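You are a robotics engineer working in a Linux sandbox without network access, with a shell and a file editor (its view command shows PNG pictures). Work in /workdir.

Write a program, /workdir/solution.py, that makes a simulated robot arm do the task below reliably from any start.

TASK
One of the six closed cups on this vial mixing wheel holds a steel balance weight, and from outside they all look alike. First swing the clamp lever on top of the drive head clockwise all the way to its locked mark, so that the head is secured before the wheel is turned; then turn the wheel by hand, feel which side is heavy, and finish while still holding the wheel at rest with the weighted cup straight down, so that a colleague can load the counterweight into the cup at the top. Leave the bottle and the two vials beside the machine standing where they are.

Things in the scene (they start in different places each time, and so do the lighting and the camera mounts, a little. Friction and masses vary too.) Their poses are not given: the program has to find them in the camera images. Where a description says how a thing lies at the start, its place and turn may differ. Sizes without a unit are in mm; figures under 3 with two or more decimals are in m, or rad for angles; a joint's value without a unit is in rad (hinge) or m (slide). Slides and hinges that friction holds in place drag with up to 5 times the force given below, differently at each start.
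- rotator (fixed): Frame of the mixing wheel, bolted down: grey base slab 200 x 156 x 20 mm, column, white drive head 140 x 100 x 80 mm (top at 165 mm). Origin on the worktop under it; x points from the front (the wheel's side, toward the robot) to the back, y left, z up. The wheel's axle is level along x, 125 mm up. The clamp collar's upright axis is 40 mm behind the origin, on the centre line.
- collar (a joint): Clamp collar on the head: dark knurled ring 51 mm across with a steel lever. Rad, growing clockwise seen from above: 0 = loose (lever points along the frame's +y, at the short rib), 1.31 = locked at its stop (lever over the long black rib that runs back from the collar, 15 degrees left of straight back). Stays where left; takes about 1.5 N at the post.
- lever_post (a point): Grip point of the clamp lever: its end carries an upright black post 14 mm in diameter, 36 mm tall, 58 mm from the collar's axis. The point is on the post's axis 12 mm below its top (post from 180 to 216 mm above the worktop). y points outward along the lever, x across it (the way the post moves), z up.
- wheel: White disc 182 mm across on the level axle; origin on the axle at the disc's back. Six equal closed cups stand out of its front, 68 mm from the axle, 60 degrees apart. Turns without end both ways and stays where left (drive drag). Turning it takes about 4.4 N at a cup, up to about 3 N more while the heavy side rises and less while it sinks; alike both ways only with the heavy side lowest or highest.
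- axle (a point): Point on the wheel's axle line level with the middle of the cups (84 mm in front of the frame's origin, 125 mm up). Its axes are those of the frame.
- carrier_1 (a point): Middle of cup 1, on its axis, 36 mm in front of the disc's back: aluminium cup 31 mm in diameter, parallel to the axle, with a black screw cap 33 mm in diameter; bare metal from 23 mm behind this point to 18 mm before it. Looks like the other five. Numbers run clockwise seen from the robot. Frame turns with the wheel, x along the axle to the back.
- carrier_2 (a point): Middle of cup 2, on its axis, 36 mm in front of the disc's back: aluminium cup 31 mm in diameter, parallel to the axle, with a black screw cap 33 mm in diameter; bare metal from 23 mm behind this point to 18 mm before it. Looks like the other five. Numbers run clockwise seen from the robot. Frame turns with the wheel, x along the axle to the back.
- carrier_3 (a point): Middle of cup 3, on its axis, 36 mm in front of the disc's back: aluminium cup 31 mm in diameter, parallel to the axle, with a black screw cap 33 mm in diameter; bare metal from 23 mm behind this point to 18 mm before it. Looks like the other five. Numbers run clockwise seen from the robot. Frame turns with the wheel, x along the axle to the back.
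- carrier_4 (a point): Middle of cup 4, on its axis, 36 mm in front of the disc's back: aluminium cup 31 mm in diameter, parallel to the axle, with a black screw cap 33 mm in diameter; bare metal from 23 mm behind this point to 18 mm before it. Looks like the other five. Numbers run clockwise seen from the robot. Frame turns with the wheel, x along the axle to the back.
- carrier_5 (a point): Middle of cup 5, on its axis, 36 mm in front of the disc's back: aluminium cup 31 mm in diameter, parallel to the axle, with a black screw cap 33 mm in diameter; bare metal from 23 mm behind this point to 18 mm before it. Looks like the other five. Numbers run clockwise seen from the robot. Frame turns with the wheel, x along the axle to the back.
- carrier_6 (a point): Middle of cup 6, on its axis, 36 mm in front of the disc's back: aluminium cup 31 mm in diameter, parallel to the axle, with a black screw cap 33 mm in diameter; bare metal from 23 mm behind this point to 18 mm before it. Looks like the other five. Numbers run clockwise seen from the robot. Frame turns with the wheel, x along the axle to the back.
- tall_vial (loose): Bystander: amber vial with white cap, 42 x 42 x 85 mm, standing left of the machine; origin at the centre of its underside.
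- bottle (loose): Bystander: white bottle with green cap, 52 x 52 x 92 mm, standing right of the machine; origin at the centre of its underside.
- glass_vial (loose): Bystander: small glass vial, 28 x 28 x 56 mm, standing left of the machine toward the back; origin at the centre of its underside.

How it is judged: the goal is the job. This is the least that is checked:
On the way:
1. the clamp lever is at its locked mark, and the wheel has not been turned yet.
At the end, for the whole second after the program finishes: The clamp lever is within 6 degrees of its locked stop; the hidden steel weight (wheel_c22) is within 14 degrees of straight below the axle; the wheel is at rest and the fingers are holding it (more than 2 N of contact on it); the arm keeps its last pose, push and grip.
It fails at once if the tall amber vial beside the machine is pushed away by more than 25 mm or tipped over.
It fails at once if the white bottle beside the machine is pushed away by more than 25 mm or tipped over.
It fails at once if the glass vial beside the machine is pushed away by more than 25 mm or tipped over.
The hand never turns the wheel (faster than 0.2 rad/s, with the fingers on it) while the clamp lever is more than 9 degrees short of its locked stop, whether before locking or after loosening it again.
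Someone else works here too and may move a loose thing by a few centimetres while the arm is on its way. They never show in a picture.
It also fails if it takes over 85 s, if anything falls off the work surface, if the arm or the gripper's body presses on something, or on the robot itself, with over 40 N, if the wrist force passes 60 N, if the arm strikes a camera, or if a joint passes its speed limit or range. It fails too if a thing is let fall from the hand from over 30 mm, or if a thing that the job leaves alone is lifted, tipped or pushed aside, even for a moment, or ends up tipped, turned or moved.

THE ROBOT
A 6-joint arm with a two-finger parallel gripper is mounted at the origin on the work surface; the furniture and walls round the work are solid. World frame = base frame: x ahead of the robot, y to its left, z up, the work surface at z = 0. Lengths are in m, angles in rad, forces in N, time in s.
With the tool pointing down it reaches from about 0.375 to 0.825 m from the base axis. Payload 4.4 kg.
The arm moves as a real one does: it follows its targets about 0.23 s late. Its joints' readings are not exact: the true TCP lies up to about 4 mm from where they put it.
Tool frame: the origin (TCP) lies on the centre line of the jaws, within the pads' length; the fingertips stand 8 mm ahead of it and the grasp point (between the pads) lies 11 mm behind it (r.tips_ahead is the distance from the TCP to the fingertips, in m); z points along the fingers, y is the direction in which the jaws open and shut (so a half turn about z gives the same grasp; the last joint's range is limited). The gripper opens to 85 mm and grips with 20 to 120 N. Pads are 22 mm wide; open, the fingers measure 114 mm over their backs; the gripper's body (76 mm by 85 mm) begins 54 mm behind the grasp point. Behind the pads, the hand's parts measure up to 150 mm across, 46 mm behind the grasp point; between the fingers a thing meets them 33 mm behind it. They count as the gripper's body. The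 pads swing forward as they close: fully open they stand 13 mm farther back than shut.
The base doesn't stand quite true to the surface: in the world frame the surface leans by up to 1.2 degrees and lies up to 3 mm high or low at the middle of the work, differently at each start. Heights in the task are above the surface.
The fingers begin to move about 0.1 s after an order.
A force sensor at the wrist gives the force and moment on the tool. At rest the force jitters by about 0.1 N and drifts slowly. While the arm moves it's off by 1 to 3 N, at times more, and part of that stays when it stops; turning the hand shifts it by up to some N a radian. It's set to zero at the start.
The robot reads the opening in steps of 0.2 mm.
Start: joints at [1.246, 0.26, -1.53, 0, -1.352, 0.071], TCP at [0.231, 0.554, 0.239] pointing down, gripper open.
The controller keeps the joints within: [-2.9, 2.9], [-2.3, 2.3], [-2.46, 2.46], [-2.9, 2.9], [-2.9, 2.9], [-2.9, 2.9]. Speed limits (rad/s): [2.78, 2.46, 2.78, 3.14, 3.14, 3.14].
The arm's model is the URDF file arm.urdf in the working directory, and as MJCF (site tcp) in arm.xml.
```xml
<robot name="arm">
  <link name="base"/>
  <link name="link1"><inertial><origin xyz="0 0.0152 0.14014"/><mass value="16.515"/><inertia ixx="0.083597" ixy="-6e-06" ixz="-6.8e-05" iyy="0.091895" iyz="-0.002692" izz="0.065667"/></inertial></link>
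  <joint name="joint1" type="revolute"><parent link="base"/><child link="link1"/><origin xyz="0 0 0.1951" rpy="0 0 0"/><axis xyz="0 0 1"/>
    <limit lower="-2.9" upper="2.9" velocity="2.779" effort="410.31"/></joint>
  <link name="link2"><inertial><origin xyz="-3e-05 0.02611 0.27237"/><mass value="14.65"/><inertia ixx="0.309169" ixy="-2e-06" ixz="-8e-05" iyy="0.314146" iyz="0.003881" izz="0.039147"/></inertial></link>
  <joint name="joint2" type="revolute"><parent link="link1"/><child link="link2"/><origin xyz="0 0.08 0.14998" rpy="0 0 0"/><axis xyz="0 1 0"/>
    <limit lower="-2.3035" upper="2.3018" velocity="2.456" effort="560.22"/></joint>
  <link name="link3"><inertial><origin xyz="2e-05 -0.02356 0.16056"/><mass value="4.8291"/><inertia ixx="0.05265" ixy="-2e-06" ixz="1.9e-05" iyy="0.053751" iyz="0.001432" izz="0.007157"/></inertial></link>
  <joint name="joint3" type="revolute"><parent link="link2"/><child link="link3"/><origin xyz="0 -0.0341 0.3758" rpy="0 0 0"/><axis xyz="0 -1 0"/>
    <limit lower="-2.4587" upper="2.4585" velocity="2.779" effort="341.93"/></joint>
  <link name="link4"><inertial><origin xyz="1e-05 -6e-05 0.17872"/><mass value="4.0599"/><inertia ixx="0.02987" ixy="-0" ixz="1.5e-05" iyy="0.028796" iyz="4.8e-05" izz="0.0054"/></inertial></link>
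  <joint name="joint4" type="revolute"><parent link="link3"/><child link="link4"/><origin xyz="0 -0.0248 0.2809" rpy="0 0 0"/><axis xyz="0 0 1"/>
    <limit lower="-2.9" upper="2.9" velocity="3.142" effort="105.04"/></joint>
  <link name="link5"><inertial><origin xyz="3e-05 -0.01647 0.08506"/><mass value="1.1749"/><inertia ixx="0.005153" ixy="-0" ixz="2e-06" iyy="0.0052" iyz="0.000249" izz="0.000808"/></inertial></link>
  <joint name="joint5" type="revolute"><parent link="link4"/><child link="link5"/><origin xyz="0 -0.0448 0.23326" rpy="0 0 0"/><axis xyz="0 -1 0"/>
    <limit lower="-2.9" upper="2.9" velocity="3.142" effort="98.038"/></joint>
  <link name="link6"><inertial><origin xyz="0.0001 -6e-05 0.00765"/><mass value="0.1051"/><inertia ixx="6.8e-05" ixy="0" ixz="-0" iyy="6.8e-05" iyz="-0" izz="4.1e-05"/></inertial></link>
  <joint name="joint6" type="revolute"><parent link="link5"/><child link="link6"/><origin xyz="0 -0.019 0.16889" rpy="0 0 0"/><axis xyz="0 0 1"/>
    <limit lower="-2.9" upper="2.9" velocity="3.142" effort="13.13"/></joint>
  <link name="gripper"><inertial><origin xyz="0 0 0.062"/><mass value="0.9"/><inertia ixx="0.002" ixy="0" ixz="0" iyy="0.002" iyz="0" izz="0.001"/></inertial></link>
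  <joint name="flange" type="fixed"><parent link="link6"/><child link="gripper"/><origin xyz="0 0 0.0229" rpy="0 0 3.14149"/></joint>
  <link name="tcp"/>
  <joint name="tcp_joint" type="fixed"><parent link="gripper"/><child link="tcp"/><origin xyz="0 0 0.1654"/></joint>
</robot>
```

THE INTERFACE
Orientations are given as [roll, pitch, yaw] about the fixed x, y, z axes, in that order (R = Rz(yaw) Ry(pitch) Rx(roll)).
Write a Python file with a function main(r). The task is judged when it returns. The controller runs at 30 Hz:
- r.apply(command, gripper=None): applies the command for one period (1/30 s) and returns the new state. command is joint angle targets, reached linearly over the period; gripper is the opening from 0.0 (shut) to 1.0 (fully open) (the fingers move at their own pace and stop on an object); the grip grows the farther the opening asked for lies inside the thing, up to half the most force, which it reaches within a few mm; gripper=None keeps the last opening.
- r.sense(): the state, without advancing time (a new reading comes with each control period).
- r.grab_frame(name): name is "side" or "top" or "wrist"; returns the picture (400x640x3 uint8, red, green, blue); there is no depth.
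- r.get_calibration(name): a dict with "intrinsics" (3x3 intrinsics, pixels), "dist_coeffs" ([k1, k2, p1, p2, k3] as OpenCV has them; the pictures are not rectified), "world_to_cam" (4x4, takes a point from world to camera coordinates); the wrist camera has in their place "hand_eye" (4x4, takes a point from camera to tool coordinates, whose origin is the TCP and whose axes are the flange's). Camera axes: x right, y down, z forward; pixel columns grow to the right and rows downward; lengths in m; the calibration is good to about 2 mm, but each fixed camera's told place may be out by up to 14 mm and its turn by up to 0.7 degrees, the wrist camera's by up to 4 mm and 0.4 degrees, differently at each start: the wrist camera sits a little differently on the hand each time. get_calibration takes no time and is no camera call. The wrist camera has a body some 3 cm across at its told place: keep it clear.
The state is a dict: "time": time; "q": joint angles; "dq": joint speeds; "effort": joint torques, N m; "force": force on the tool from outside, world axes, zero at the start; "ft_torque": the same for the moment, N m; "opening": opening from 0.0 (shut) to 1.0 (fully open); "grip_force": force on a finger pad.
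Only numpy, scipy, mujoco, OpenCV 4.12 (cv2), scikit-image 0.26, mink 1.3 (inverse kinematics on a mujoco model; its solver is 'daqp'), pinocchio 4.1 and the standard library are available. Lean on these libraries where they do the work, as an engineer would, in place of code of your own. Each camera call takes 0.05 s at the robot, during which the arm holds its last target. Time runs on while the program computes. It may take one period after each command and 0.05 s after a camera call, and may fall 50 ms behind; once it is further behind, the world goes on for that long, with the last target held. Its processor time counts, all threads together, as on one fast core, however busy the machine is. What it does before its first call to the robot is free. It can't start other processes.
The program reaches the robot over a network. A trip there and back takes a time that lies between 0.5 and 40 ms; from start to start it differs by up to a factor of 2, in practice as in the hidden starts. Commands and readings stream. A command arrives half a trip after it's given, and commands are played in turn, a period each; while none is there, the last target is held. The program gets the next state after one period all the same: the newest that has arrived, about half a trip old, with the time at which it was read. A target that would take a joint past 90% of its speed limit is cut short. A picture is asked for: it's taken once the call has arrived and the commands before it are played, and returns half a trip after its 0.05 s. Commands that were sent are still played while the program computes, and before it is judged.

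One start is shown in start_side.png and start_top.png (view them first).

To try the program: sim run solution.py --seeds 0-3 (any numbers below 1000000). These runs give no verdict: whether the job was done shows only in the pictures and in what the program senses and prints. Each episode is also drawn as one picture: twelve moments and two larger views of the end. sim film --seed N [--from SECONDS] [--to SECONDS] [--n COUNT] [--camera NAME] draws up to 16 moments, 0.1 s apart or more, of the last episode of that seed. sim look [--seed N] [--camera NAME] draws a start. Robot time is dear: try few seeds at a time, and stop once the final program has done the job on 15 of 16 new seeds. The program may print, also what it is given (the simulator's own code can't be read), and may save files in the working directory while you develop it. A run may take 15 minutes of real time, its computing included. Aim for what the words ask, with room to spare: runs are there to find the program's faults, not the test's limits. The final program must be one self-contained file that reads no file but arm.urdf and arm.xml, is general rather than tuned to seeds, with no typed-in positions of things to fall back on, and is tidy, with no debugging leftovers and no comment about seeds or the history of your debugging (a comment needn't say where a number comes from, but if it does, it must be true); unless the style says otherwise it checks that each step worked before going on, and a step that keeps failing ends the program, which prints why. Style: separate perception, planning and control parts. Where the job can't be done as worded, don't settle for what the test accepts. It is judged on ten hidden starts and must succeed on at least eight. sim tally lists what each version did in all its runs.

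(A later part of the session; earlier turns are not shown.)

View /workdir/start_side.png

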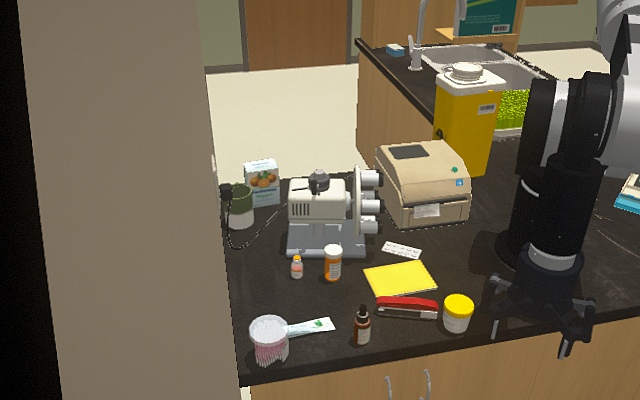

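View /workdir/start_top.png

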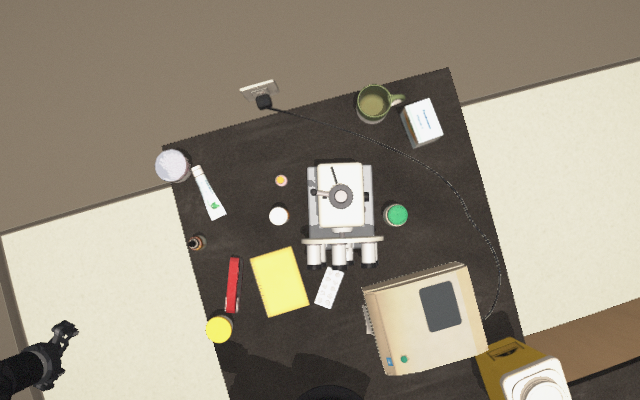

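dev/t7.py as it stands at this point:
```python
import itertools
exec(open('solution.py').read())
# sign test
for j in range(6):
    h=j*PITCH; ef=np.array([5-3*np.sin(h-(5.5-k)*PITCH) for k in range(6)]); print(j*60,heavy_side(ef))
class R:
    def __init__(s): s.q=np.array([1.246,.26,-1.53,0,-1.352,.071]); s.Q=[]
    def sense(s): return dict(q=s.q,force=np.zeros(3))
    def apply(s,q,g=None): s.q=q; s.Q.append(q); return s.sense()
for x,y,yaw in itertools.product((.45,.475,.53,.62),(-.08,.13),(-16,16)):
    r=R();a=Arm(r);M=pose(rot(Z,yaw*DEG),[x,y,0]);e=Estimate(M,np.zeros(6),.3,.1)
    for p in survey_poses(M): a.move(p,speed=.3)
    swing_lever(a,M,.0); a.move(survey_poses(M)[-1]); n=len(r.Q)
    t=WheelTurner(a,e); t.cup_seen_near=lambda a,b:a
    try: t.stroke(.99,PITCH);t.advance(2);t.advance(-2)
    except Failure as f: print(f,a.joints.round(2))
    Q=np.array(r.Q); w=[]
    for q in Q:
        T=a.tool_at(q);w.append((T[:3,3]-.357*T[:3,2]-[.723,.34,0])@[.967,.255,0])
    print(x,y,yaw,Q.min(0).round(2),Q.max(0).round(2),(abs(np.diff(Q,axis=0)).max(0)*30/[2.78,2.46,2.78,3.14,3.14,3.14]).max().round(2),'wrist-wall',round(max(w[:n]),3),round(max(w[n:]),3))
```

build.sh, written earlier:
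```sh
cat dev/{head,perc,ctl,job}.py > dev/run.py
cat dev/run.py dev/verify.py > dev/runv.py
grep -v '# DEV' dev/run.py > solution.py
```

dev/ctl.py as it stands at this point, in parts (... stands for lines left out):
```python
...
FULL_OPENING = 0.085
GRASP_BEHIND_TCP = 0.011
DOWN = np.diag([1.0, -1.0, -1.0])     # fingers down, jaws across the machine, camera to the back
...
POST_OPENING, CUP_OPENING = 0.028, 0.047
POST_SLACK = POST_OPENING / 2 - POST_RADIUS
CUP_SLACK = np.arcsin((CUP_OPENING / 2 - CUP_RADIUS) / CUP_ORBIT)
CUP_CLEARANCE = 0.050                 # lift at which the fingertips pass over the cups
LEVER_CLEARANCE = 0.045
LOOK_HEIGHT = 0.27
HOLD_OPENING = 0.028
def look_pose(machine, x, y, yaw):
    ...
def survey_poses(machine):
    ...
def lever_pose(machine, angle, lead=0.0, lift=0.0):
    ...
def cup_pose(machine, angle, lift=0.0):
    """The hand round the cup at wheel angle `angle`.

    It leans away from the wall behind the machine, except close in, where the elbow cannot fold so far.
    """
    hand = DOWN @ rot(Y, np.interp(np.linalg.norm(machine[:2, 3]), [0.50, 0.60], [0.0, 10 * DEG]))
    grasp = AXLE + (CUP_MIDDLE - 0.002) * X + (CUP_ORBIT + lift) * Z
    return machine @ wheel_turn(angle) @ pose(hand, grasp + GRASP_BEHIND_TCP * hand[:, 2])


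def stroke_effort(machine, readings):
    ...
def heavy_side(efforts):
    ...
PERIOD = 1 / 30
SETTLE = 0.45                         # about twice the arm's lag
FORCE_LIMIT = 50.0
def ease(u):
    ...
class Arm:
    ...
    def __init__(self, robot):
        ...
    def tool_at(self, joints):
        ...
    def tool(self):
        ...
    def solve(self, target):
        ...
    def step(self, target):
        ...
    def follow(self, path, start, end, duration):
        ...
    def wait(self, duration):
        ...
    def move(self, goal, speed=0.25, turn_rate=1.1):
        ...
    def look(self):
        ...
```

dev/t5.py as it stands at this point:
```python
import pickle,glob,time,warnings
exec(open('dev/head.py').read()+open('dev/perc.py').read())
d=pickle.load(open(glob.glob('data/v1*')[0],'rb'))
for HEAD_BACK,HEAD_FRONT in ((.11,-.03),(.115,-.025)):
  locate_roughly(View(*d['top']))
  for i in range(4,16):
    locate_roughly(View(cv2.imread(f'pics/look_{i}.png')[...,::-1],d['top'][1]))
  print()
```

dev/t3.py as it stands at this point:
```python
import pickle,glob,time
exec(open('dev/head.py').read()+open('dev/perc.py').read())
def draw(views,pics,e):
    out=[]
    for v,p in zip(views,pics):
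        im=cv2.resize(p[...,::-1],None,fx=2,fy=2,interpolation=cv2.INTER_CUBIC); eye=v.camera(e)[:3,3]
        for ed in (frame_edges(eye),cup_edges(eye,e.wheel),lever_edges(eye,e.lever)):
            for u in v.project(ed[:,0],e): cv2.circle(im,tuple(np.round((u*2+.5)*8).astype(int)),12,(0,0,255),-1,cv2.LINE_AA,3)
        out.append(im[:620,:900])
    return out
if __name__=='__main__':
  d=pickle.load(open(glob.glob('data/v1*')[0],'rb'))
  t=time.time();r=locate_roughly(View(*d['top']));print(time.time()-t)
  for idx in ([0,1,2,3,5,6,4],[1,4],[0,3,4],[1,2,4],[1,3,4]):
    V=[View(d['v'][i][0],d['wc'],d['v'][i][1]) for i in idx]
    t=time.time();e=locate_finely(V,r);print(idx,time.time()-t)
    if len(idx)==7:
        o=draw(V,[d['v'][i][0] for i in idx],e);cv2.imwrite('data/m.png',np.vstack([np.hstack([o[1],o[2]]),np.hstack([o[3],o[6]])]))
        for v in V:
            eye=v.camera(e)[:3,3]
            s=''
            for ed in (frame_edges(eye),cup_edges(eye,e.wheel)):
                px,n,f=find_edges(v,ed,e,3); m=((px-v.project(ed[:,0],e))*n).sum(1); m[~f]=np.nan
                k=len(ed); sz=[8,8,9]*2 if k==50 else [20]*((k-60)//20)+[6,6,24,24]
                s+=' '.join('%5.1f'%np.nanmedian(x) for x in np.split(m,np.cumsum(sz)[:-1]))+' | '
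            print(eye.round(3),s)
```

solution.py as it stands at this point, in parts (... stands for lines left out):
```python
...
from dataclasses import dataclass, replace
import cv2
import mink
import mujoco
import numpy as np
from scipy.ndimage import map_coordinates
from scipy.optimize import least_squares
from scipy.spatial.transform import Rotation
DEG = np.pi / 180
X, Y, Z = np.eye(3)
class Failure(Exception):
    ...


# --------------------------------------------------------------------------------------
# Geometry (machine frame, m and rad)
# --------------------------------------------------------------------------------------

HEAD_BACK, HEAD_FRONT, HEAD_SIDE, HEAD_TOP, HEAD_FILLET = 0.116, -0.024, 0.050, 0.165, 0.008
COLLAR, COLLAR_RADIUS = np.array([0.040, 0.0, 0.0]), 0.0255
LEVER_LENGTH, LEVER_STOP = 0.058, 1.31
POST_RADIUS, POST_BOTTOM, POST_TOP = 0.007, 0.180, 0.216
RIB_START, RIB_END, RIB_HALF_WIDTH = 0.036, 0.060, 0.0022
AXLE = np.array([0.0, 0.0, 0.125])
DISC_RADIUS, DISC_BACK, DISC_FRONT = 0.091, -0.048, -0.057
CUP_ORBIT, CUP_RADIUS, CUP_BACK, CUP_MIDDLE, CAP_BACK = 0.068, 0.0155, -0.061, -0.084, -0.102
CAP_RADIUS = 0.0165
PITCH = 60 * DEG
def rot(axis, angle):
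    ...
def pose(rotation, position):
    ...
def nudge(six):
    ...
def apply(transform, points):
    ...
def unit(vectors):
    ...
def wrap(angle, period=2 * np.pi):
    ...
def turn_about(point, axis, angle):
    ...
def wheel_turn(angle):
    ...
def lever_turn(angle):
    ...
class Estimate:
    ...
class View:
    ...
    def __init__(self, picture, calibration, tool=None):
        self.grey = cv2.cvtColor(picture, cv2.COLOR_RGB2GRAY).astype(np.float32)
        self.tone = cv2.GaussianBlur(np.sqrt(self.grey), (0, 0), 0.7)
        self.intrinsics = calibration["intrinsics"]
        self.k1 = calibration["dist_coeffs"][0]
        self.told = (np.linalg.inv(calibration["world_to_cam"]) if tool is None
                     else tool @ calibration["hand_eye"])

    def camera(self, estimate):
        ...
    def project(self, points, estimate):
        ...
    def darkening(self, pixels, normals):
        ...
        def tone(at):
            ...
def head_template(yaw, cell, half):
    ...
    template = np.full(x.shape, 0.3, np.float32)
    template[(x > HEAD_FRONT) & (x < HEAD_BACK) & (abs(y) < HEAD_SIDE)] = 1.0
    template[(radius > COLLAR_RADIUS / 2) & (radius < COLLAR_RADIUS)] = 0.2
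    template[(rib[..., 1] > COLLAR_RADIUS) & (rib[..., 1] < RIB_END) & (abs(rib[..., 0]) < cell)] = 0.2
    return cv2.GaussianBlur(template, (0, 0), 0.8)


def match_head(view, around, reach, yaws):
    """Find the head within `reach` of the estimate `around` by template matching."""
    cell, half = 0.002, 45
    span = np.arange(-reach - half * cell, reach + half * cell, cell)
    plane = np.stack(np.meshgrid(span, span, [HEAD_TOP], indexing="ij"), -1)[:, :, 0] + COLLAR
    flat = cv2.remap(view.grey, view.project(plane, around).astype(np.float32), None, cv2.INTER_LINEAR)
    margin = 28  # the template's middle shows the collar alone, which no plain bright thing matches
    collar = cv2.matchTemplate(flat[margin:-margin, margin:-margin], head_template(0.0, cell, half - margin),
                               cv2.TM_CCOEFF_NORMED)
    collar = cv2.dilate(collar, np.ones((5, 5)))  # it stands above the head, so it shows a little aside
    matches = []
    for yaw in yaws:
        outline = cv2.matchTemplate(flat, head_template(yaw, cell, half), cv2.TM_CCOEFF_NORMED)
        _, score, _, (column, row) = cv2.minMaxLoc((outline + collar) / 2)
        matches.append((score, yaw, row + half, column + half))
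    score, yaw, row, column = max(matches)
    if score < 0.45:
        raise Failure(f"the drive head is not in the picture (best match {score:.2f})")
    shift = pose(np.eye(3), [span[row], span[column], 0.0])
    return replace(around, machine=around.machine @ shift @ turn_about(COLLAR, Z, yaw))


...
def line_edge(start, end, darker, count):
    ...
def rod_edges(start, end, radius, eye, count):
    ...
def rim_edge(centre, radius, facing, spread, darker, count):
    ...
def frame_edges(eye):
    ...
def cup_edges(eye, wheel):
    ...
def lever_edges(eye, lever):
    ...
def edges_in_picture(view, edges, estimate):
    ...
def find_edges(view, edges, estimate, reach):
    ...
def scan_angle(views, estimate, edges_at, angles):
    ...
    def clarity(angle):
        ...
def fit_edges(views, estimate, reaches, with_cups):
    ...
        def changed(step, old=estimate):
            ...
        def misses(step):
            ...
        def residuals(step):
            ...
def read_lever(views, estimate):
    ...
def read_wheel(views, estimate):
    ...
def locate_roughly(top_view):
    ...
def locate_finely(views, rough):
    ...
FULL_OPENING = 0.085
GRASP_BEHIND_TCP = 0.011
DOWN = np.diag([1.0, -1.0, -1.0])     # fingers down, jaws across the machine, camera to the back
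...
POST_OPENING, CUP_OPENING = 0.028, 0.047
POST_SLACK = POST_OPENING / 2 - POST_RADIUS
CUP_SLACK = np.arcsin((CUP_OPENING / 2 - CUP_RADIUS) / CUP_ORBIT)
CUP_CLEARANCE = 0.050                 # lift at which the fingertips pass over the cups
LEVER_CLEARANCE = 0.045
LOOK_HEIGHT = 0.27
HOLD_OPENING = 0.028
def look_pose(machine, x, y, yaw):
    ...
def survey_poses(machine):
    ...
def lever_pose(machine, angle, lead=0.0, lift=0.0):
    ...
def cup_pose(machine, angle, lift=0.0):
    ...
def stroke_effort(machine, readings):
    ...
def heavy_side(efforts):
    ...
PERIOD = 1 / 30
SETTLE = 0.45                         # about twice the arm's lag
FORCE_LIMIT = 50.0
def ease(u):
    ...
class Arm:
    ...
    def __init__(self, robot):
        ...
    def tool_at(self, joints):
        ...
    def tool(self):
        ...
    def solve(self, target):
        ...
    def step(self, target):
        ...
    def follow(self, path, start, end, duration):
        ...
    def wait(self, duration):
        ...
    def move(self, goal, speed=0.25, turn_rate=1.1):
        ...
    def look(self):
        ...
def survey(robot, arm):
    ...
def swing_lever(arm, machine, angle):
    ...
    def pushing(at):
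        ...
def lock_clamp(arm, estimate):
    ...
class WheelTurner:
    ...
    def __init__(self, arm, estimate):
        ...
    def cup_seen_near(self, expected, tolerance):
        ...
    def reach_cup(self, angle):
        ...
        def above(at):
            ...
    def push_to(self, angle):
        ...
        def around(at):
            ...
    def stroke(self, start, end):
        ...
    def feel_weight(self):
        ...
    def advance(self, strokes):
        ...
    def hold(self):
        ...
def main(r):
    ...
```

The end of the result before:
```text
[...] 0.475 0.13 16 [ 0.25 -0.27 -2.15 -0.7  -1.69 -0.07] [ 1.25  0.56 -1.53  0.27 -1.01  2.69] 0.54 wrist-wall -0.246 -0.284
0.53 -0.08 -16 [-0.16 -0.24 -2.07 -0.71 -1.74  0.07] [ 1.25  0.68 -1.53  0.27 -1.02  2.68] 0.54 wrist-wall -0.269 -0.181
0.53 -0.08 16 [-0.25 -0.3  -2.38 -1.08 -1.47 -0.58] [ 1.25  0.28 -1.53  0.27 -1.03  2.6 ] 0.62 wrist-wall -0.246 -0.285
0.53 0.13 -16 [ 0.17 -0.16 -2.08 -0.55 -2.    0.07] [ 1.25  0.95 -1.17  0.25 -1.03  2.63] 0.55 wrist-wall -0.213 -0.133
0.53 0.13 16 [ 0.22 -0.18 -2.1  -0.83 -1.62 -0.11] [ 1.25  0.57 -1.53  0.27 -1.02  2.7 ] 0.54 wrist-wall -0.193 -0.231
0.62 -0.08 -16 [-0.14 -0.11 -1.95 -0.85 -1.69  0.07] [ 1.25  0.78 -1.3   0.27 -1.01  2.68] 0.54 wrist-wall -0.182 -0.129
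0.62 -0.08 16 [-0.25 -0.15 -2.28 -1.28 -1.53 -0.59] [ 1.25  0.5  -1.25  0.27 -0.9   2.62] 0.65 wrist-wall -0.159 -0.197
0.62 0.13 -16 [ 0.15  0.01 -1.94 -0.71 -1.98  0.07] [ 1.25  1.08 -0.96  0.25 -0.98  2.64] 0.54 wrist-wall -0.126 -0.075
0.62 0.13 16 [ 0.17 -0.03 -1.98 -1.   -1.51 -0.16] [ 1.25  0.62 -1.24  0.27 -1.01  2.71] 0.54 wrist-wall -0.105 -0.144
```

```bash
cd /workdir; sed -i 's/\[0.50, 0.60\], \[0.0, 10 \* DEG\]/[0.46, 0.60], [-4 * DEG, 10 * DEG]/' dev/ctl.py; bash dev/build.sh; python dev/t7.py | grep -c cannot; sim run dev/runv.py --seeds 6,11,3
```

```text
0
seed 6: ran (81.07 s, 0.53 s of it while the program computed)
  peaks (forces smoothed over 0.04 s; joint_speed as a share of its limit): {'wrist_N': 31.76, 'joint_speed': 0.52}
  printed:
    match 0.76 -3 -0.004 0.098
    match 0.53 0 -0.002 0.002
    wheel 29.0 0.64
    fit 0.67 [0.5558 0.1017 0.0065] [-0.24  1.01 -3.04] [-1.4 -0.6  1.4] [ 0.02 -0.09 -0.04] 27.2
    lever 19.5 1.27
    stop 78.1 -1.1
    lever 75.5 1.5
    lever seen at 75.5 deg, its stop is at 75.1 deg
    wheel 29.0 0.79
    wheel 3.0 0.95
    wheel 0.0 0.97
    wheel 0.0 0.98
    wheel 3.0 0.98
    wheel 0.0 0.96
    wheel 0.0 0.96
    stroke efforts (N): [ 6.4  4.1  6.1  9.7 11.9 10.2]
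    weight pulls 3.8 N (scatter 0.15 N), now at -3 deg, 3 deg from a cup
    wheel 3.0 0.98
    wheel 0.0 0.97
    wheel 0.0 0.98
    wheel 1.0 1.03
    holding with 59 N, weighted cup 1 deg from straight down
    VERIFY gravity [-0.09 -0.77 -2.04 -1.81 -3.39] drag [4.6 4.3 3.6 4.1 3.6] amp 3.5, off bottom 10 deg
seed 11: ran (76.55 s, 0.53 s of it while the program computed)
  peaks (forces smoothed over 0.04 s; joint_speed as a share of its limit): {'wrist_N': 32.91, 'joint_speed': 0.52}
  printed:
    match 0.82 -12 -0.06 -0.032
    match 0.56 0 0.012 0.002
    wheel 12.0 1.01
    fit 0.78 [ 0.516  -0.0269 -0.0027] [ -0.66   0.27 -11.81] [-2.  -2.1 -1.3] [ 0.11 -0.04 -0.12] 12.3
    lever 2.8 1.34
    stop 78.5 3.8
    lever 75.2 1.36
    lever seen at 75.2 deg, its stop is at 75.1 deg
    wheel 12.0 1.04
    wheel 2.0 0.79
    wheel 2.0 0.83
    wheel 2.0 0.78
    wheel 2.0 0.74
    wheel 2.0 0.81
    wheel 2.0 0.77
    stroke efforts (N): [3.9 1.2 0.2 1.5 4.6 6.2]
    weight pulls 3.0 N (scatter 0.30 N), now at -54 deg, 6 deg from a cup
    wheel 0.0 0.89
    wheel 0.0 0.87
    wheel 0.0 0.73
    holding with 58 N, weighted cup 0 deg from straight down
    VERIFY gravity [ 0.28 -1.07 -1.41 -1.95 -2.91] drag [4.8 4.4 4.1 4.7 4.8] amp 3.2, off bottom 12 deg
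seed 3: ran (76.68 s, 0.53 s of it while the program computed)
  peaks (forces smoothed over 0.04 s; joint_speed as a share of its limit): {'wrist_N': 39.14, 'joint_speed': 0.52}
  printed:
    match 0.83 3 0.008 -0.062
    match 0.6 0 -0.004 0.008
    wheel 16.0 1.07
    fit 0.67 [ 5.668e-01 -5.450e-02 -4.000e-04] [-0.04 -0.27  2.38] [-1.   0.7  0. ] [0.07 0.15 0.03] 17.2
    lever 2.2 1.14
    stop 78.1 1.0
    lever 75.5 1.39
    lever seen at 75.5 deg, its stop is at 75.1 deg
    wheel 18.0 1.36
    wheel 1.0 1.35
    wheel 1.0 1.31
    wheel 2.0 1.34
    wheel 2.0 1.35
    wheel 2.0 1.34
    wheel 2.0 1.33
    stroke efforts (N): [2.4 4.3 7.6 9.3 8.  4.8]
    weight pulls 3.4 N (scatter 0.24 N), now at 56 deg, 4 deg from a cup
    wheel 1.0 1.32
    wheel 1.0 1.32
    wheel 1.0 0.88
    holding with 58 N, weighted cup 1 deg from straight down
    VERIFY gravity [ 0.01 -1.4  -1.77 -2.19 -3.9 ] drag [4.9 4.5 4.3 3.9 4.9] amp 3.9, off bottom 10 deg
seed 3 drawn, picture: /workdir/pics/film_7_3.png
seed 6 drawn, picture: /workdir/pics/film_7_6.png
seed 11 drawn, picture: /workdir/pics/film_7_11.png
3 run
```

```bash
cd /workdir; cat > dev/p2.py <<'E'
import pickle,glob,sys
exec(open('dev/head.py').read())
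np.set_printoptions(linewidth=220,suppress=True,precision=1)
for f in sys.argv[1:]:
    d=pickle.load(open(f,'rb'));M=d['M'];Mi=np.linalg.inv(M);L=d['log'];print(f)
    def info(s,k='T'):
        T=Mi@s[k];p=T[:3,3]-AXLE;a=np.arctan2(p[1],p[2]);R=wheel_turn(a)[:3,:3]
        return np.r_[s['time'],a/DEG,np.hypot(p[1],p[2])*1000,p[0]*1000,-(R.T@M[:3,:3].T@s['force']),s['opening']*85,s['grip_force']]
    for tag in ('','reach','push','hold'):
        S=[s for s in L if s['tag']==tag]; s=max(S,key=lambda s:np.linalg.norm(s['force'])); print(tag,S[0]['time'],info(s))
    A=np.array([info(s) for s in L if s['tag']=='push']);print('push x',A[:,3].min().round(1),A[:,3].max().round(1),'r',A[:,2].min().round(1),A[:,2].max().round(1),'ang',A[:,1].max().round(1))
    A=np.array([info(s) for s in L if s['tag']=='reach']);A=A[(A[:,1]>8)&(A[:,1]<52)&(A[:,0]>A[0,0]+6)];print('reach min r',A[:,2].min())
    if len(sys.argv)==2:
      for s in [s for s in L if s['tag']=='hold'][12:60:3]: print(info(s))
E
python dev/p2.py data/j_*; python dev/p2.py $(ls data/j_*|tail -1)
```

```bash
cd /workdir; python -c "
import cv2,numpy as np,pickle,glob
o=[]
for f in sorted(glob.glob('data/j_*')):
  P=pickle.load(open(f,'rb'))['pics'];o.append(np.hstack([P[i][0] for i in (2,6,-1)]))
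cv2.imwrite('data/m.png',np.vstack(o)[...,::-1])"
```

View /workdir/data/m.png

```text
data/j_500_-23.pkl
 0.1833 [ 11.9   6.4  81.  102.7  -2.6 -16.9  -1.6  28.1   5.6]
reach 13.9833 [ 55.8  60.4  97.4 -84.6   0.4  -2.4  -5.1  46.9   0. ]
push 17.5667 [ 18.5  30.2  53.  -87.7   3.8   8.8 -11.3  46.9   5.7]
hold 61.6083 [ 62.7  59.6  57.7 -85.3  11.4  -0.5 -34.1  29.5  57.8]
push x -88.4 -83.5 r 51.4 69.7 ang 71.7
reach min r 105.63139948648399
data/j_556_100.pkl
 0.1833 [ 11.6   7.1  81.1 102.9   1.1 -10.7   0.   28.1   5. ]
reach 13.6 [ 19.5  55.7  64.1 -84.4  -2.7  -3.1   6.7  46.9   2.9]
push 17.4417 [ 44.   23.6  53.2 -87.1   1.6  16.6 -13.8  46.9   6.7]
hold 66.1083 [ 66.8  61.   57.2 -84.4   5.    2.6 -30.9  29.5  59.1]
push x -87.5 -83.2 r 51.0 71.9 ang 72.5
reach min r 105.35394194335251
data/j_568_-64.pkl
 0.1917 [ 11.9   5.6  80.7 101.6   2.   -9.1  -3.7  28.1   4.7]
reach 14.4083 [ 51.5  55.7  63.9 -82.1  -2.9  -5.8   6.7  46.9   3.5]
push 18.0917 [ 39.7  27.8  59.3 -82.3  -0.   12.1  -9.7  46.9   5.6]
hold 61.725 [ 63.2  61.   57.  -84.5  13.5   1.4 -36.3  29.5  58.3]
push x -88.9 -81.0 r 51.2 68.7 ang 72.4
reach min r 103.70872078496566
data/j_568_-64.pkl
 0.1917 [ 11.9   5.6  80.7 101.6   2.   -9.1  -3.7  28.1   4.7]
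reach 14.4083 [ 51.5  55.7  63.9 -82.1  -2.9  -5.8   6.7  46.9   3.5]
push 18.0917 [ 39.7  27.8  59.3 -82.3  -0.   12.1  -9.7  46.9   5.6]
hold 61.725 [ 63.2  61.   57.  -84.5  13.5   1.4 -36.3  29.5  58.3]
push x -88.9 -81.0 r 51.2 68.7 ang 72.4
reach min r 103.70872078496566
[ 62.1  57.5  59.9 -83.    0.    0.7   0.7  46.9   0. ]
[ 62.2  59.3  58.2 -83.9  -0.5   0.9   1.1  46.9   0. ]
[ 62.3  60.3  57.1 -84.5  -0.2   0.2   0.6  42.3   0. ]
[ 62.4  61.   57.  -84.5  13.9   0.8 -31.3  29.5  57.7]
[ 62.5  61.   57.  -84.5  13.3   1.4 -36.2  29.5  58.3]
[ 62.6  61.   57.  -84.5  13.5   1.4 -36.3  29.5  58.3]
[ 62.7  61.   57.  -84.5  13.4   1.4 -36.3  29.5  58.3]
[ 62.8  61.   57.  -84.5  13.5   1.4 -36.2  29.5  58.3]
[ 62.9  61.   57.  -84.5  13.5   1.4 -36.2  29.5  58.3]
[ 63.   61.   57.  -84.5  13.5   1.4 -36.2  29.5  58.3]
[ 63.1  61.   57.  -84.5  13.5   1.4 -36.2  29.5  58.3]
[ 63.2  61.   57.  -84.5  13.5   1.4 -36.3  29.5  58.3]
[ 63.3  61.   57.  -84.5  13.4   1.4 -36.2  29.5  58.3]
[ 63.4  61.   57.  -84.5  13.4   1.4 -36.2  29.5  58.3]
[ 63.6  61.   57.  -84.5  13.5   1.4 -36.3  29.5  58.3]
[ 63.7  61.   56.9 -84.5   0.2   0.4   0.5  39.2   0. ]
```

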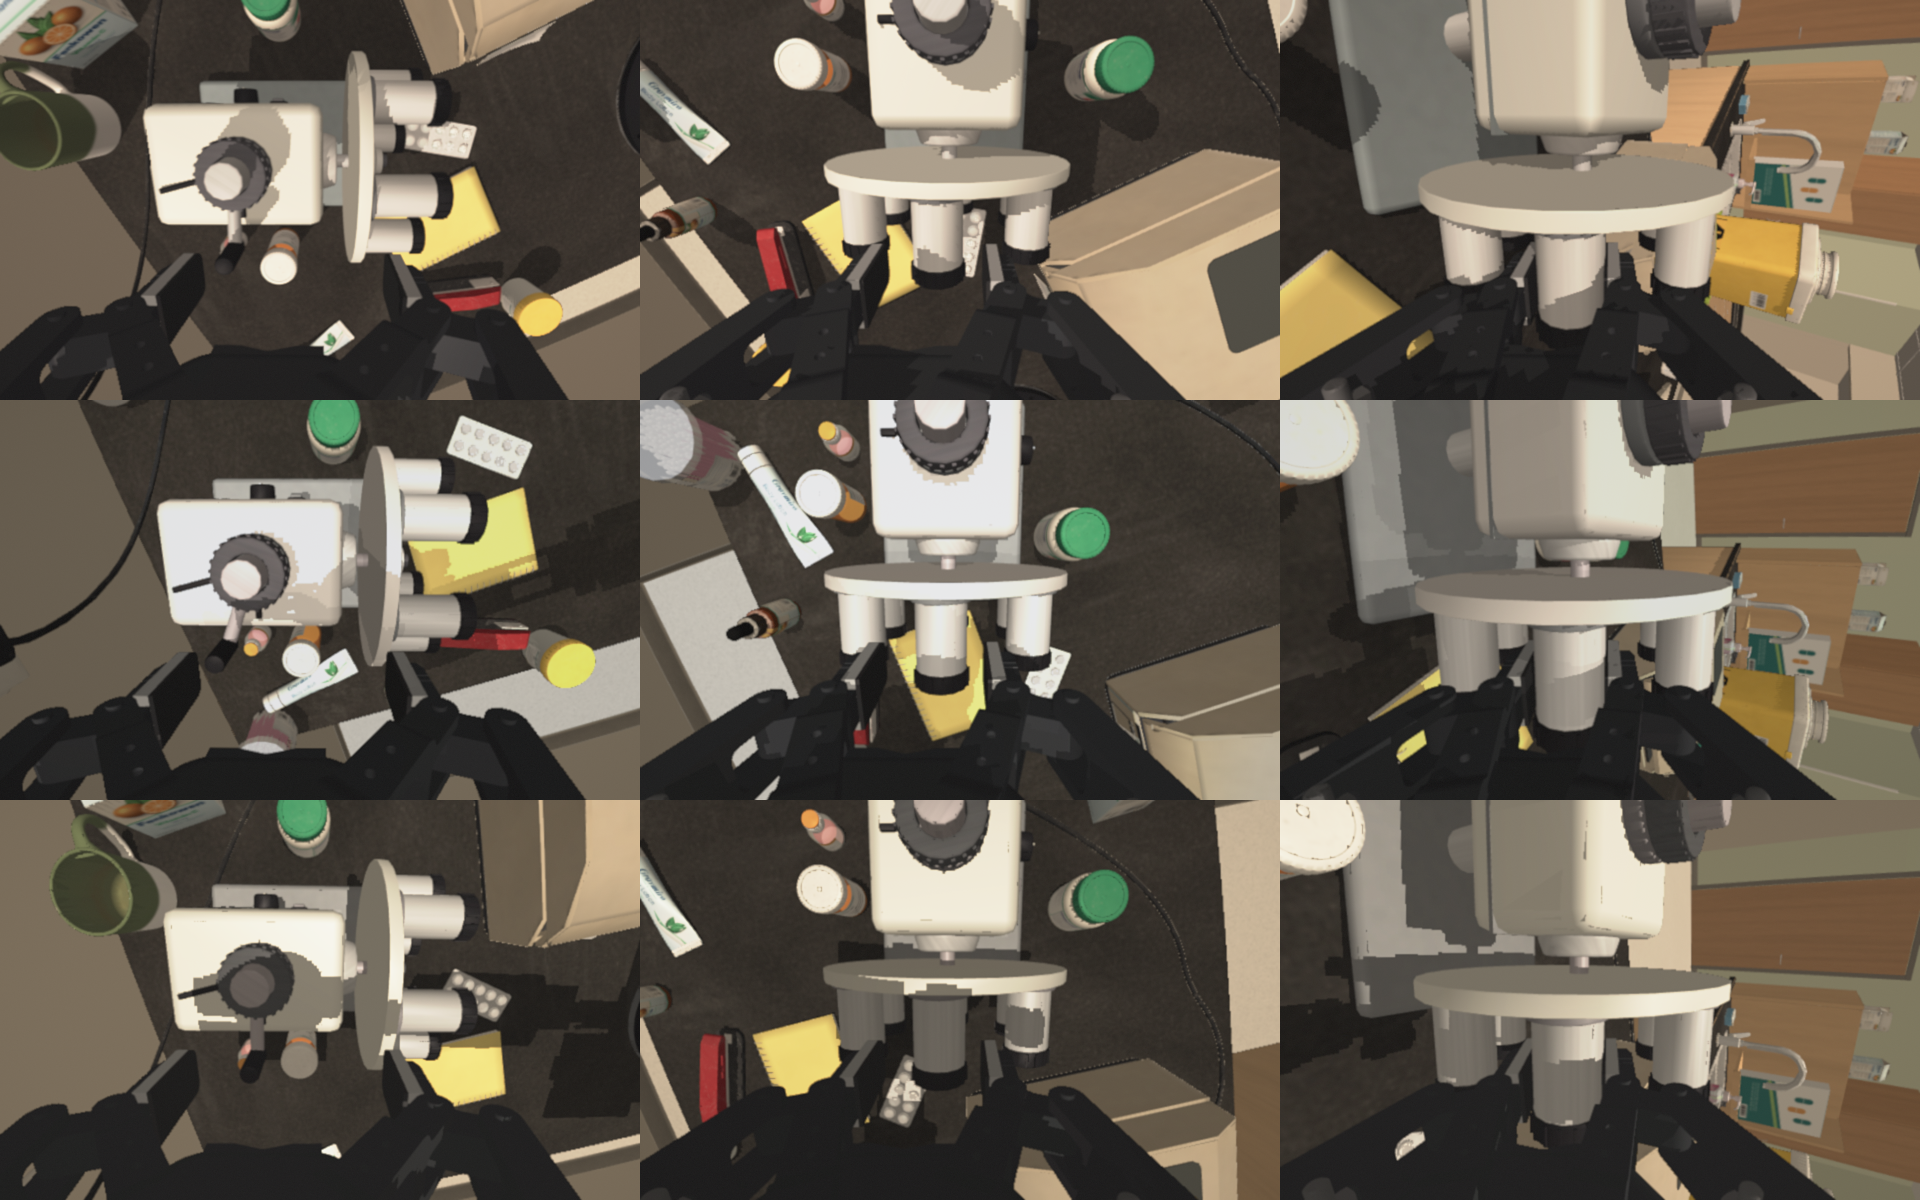

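```bash
cd /workdir; python - <<'E'
s=open('dev/perc.py').read()
a=s.index("def match_head"); b=s.index("    matches = []")
s=s[:a]+'''def match_head(view, around, reach, yaws):
    """Find the head within `reach` of the estimate `around` by template matching."""
    cell, half = 0.002, 45
    span = np.arange(-reach - half * cell, reach + half * cell, cell)

    def seen_from_above(height):
        plane = np.stack(np.meshgrid(span, span, [height], indexing="ij"), -1)[:, :, 0] + COLLAR
        return cv2.remap(view.tone, view.project(plane, around).astype(np.float32), None, cv2.INTER_LINEAR)

    flat = seen_from_above(HEAD_TOP)
    margin = 28  # the template's middle shows the collar alone, which no plain bright thing matches
    collar = cv2.matchTemplate(seen_from_above(COLLAR_TOP)[margin:-margin, margin:-margin],
                               head_template(0.0, cell, half - margin), cv2.TM_CCOEFF_NORMED)
    collar = cv2.dilate(collar, np.ones((3, 3)))
'''+s[b:]
s=s.replace("""        self.grey = cv2.cvtColor(picture, cv2.COLOR_RGB2GRAY).astype(np.float32)
        self.tone = cv2.GaussianBlur(np.sqrt(self.grey), (0, 0), 0.7)""","""        grey = cv2.cvtColor(picture, cv2.COLOR_RGB2GRAY).astype(np.float32)
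        self.tone = cv2.GaussianBlur(np.sqrt(grey), (0, 0), 0.7)""").replace("score < 0.45","score < 0.4")
open('dev/perc.py','w').write(s)
s=open('dev/head.py').read()
s=s.replace("COLLAR, COLLAR_RADIUS = np.array([0.040, 0.0, 0.0]), 0.0255","COLLAR, COLLAR_RADIUS, COLLAR_TOP = np.array([0.040, 0.0, 0.0]), 0.0255, 0.195")
open('dev/head.py','w').write(s)
E
python dev/t5.py | paste - - - - - - - - - - - - - - | head -1
cat > dev/t8.py <<'E'
import sys
exec(open('dev/t3.py').read().split("if __name__")[0])
o=[]
for f in sys.argv[1:]:
    d=pickle.load(open(f,'rb'));print(f)
    V=[View(p,d['wc'],T) for p,T in d['pics'][:3]]
    e=locate_finely(V,Estimate(d['rough'],np.zeros(6)))
    o.append(np.hstack([x[:600,150:] if i==0 else x[:600,:750] for i,x in enumerate(draw(V,[p for p,_ in d['pics'][:3]],e))]))
cv2.imwrite('data/m.png',np.vstack(o))
E
python dev/t8.py data/j_*
cat > dev/t9.py <<'E'
import pickle,sys
exec(open('solution.py').read())
np.set_printoptions(linewidth=200,suppress=True,precision=1)
d=pickle.load(open(sys.argv[1],'rb'));Mi=np.linalg.inv(d['M'])
L=[s for s in d['log'] if 22<s['time']<28]
def inf(T):
    T=Mi@T;p=T[:3,3]-AXLE;return [np.arctan2(p[1],p[2])/DEG,np.hypot(p[1],p[2])*1e3,np.arctan2(-T[1,2],-T[2,2])/DEG]
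for s in L[::3]:print(s['tag'],round(s['time'],2),np.array(inf(s['Tc'])),np.array(inf(s['T'])),s['force'])
E
python dev/t9.py data/j_556_100.pkl
```

View /workdir/data/m.png

```text
match 0.8 12 0.038 0.036	match 0.8 12 0.038 0.036	match 0.79 -12 0.022 -0.054	match 0.85 3 -0.006 -0.048	match 0.79 -12 -0.04 -0.046	match 0.85 -6 -0.01 -0.004	match 0.8 -6 -0.014 0.112	match 0.84 -6 -0.014 0.08	match 0.82 6 -0.004 0.026	match 0.79 3 -0.016 0.052	match 0.85 -9 -0.036 0.032	match 0.82 -15 -0.084 -0.028	match 0.78 -9 0.012 -0.002	
data/j_500_-23.pkl
match 0.68 0 0.012 0.002
wheel 12.0 1.01
fit 0.78 [ 0.516  -0.0269 -0.0027] [ -0.66   0.27 -11.81] [-2.  -2.1 -1.3] [ 0.11 -0.04 -0.12] 12.3
lever 2.8 1.34
data/j_556_100.pkl
match 0.66 0 -0.002 0.002
wheel 29.0 0.64
fit 0.67 [0.5558 0.1017 0.0065] [-0.24  1.01 -3.04] [-1.4 -0.6  1.4] [ 0.02 -0.09 -0.04] 27.2
lever 19.5 1.27
data/j_568_-64.pkl
match 0.68 0 -0.004 0.008
wheel 16.0 1.07
fit 0.67 [ 5.668e-01 -5.450e-02 -4.000e-04] [-0.04 -0.27  2.38] [-1.   0.7  0. ] [0.07 0.15 0.03] 17.2
lever 2.2 1.14
reach 22.02 [ 2.5 62.3  2.7] [ 0.3 90.5  0.9] [ 1.6 -2.7  1.4]
reach 22.12 [ 3.  57.4  3. ] [ 1.1 78.5  1.6] [ 0.7 -3.1 -0. ]
push 22.23 [ 3.2 57.1  3.2] [ 1.9 66.7  2.3] [ 1.3 -2.3  0.3]
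push 22.32 [ 4.4 57.1  4.4] [ 2.3 58.9  2.8] [-0.  -2.  -0.2]
push 22.43 [ 6.5 57.1  6.5] [ 2.4 56.7  3.3] [ 1.6 -2.6  0.2]
push 22.52 [ 9.4 57.1  9.4] [ 3.1 56.9  4.2] [ 1.  -2.1  0.8]
push 22.62 [13.  57.1 13. ] [ 4.8 55.8  5.8] [ 1.2 -2.3 -0.3]
push 22.73 [17.1 57.1 17.1] [ 6.9 54.8  8.2] [ 1.4 -2.  -0. ]
push 22.82 [21.6 57.1 21.6] [ 9.9 54.7 11.3] [ 1.9 -6.3 -0.9]
push 22.93 [26.4 57.1 26.4] [13.5 54.5 15. ] [ 0.4 -6.7  6. ]
push 23.02 [31.5 57.1 31.5] [17.9 54.5 19.2] [ 0.3 -7.1  7.5]
push 23.12 [36.6 57.1 36.6] [22.8 54.4 23.7] [ 0.6 -5.9  6.6]
push 23.23 [41.7 57.1 41.7] [28.  54.1 28.5] [ 1.7 -6.2  7.2]
push 23.32 [46.6 57.1 46.6] [33.4 53.8 33.5] [ 1.6 -3.9  6.6]
push 23.43 [51.2 57.1 51.2] [38.9 53.5 38.6] [ 0.4 -3.9  4.9]
push 23.52 [55.5 57.1 55.5] [44.5 53.3 43.5] [ 0.7 -3.1  5.8]
push 23.62 [59.2 57.1 59.2] [49.8 53.1 48.3] [ 1.5 -3.8  5. ]
push 23.73 [62.3 57.1 62.3] [55.  53.1 52.7] [ 0.1 -3.4  4.5]
push 23.82 [64.7 57.1 64.7] [59.7 53.1 56.7] [ 0.7 -1.6  4.2]
push 23.93 [66.2 57.1 66.2] [63.8 53.1 60.2] [ 1.5 -2.1  4.1]
push 24.02 [66.8 57.1 66.8] [67.4 53.1 62.9] [ 2.7 -1.8  3.1]
push 24.12 [65.7 57.1 65.7] [69.8 53.2 64.9] [ 3.4 -3.9  2.1]
push 24.23 [63.4 57.1 63.4] [70.4 53.6 65.9] [ 0.6 -4.5  1.1]
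push 24.32 [61.1 57.1 61.1] [69.1 55.  65.8] [ 1.4 -3.3  0.7]
push 24.43 [60.  57.1 60. ] [65.7 59.5 64.5] [ 1.7 -2.4  0.3]
reach 24.52 [60.  62.3 60. ] [62.3 61.4 62.3] [ 1.5 -3.   0.6]
reach 24.62 [60.  74.7 60. ] [56.8 62.7 60.8] [ 1.3 -2.4  1.6]
reach 24.73 [60.  89.5 60. ] [55.2 65.  60.1] [ 2.5 -4.  -1.7]
reach 24.82 [ 60.  101.9  60. ] [56.9 68.8 59.9] [ 1.  -4.   0.6]
reach 24.93 [ 60.  107.1  60. ] [58.3 80.4 60. ] [ 2.6 -3.7  0.8]
reach 25.02 [ 58.8 107.1  58.8] [60.4 93.5 59.9] [ 2.  -2.7  0.8]
reach 25.12 [ 55.6 107.1  55.6] [ 61.7 101.2  59.8] [ 2.3 -1.8  1.2]
reach 25.23 [ 50.6 107.1  50.6] [ 61.6 103.1  59.3] [ 1.8 -2.7 -0. ]
reach 25.32 [ 44.4 107.1  44.4] [ 60.5 105.3  57. ] [ 1.7 -3.   0.9]
reach 25.43 [ 37.4 107.1  37.4] [ 56.9 105.4  53.1] [ 1.8 -1.8  0.6]
reach 25.52 [ 30.  107.1  30. ] [ 50.9 105.4  47.7] [ 2.8 -3.8 -0.9]
reach 25.62 [ 22.6 107.1  22.6] [ 43.7 106.1  41.2] [ 0.3 -2.8 -0.3]
reach 25.73 [ 15.6 107.1  15.6] [ 35.9 107.   34.1] [ 0.9 -2.3 -0.6]
reach 25.82 [  9.4 107.1   9.4] [ 28.1 108.1  26.7] [ 3.1 -2.7  0.8]
reach 25.93 [  4.4 107.1   4.4] [ 20.7 109.2  19.6] [ 1.7 -3.3 -0.3]
reach 26.02 [  1.2 107.1   1.2] [ 14.  110.5  13.2] [ 1.4 -2.9  1.6]
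reach 26.12 [  0.  107.1  -0. ] [  8.4 111.6   7.8] [ 1.2 -3.4  0.6]
reach 26.23 [  0.  107.1  -0. ] [  4.3 112.5   4. ] [ 2.3 -2.7  0.3]
reach 26.32 [  0.  107.1  -0. ] [  1.9 112.6   1.8] [ 0.7 -2.6 -0.4]
reach 26.43 [  0.  107.1  -0. ] [  1.4 111.1   0.8] [ 1.4 -2.3  0. ]
reach 26.52 [  0.  107.1  -0. ] [  1.3 108.6   0.4] [ 1.5 -2.4  0.1]
reach 26.71 [  0.  106.7  -0. ] [  0.8 106.1   0.1] [ 1.5 -2.2  0.5]
reach 26.81 [  0.  101.9  -0. ] [  0.5 105.7   0.1] [ 1.7 -2.4  0.7]
reach 26.91 [ 0. 93. -0.] [  0.3 105.1   0.1] [ 1.3 -2.4  0.6]
reach 27.01 [ 0.  82.1 -0. ] [  0.3 102.9  -0. ] [ 1.9 -2.1  0.4]
reach 27.11 [ 0.  71.2 -0. ] [ 0.4 98.1 -0.1] [ 1.4 -1.7  0.7]
reach 27.21 [ 0.  62.3 -0. ] [ 0.4 90.3 -0.2] [ 0.5 -3.3  0.6]
reach 27.31 [ 0.  57.4 -0. ] [ 0.4 79.5 -0.2] [ 1.3 -2.7  1.3]
push 27.41 [ 0.2 57.1  0.2] [ 0.2 68.1 -0.1] [ 1.  -2.  -0.1]
push 27.51 [ 1.5 57.1  1.5] [-0.1 59.9  0. ] [ 1.2 -2.  -0.7]
push 27.61 [ 3.6 57.1  3.6] [-0.5 56.7  0.2] [ 1.8 -2.1 -0. ]
push 27.71 [ 6.5 57.1  6.5] [-1.7 56.7  1.2] [ 1.3 -2.9  0. ]
push 27.81 [10.1 57.1 10.1] [ 0.6 55.4  2.8] [ 2.2 -2.6  0.6]
push 27.91 [14.3 57.1 14.3] [ 2.9 53.8  5.2] [ 1.2 -3.5 -0.3]
```

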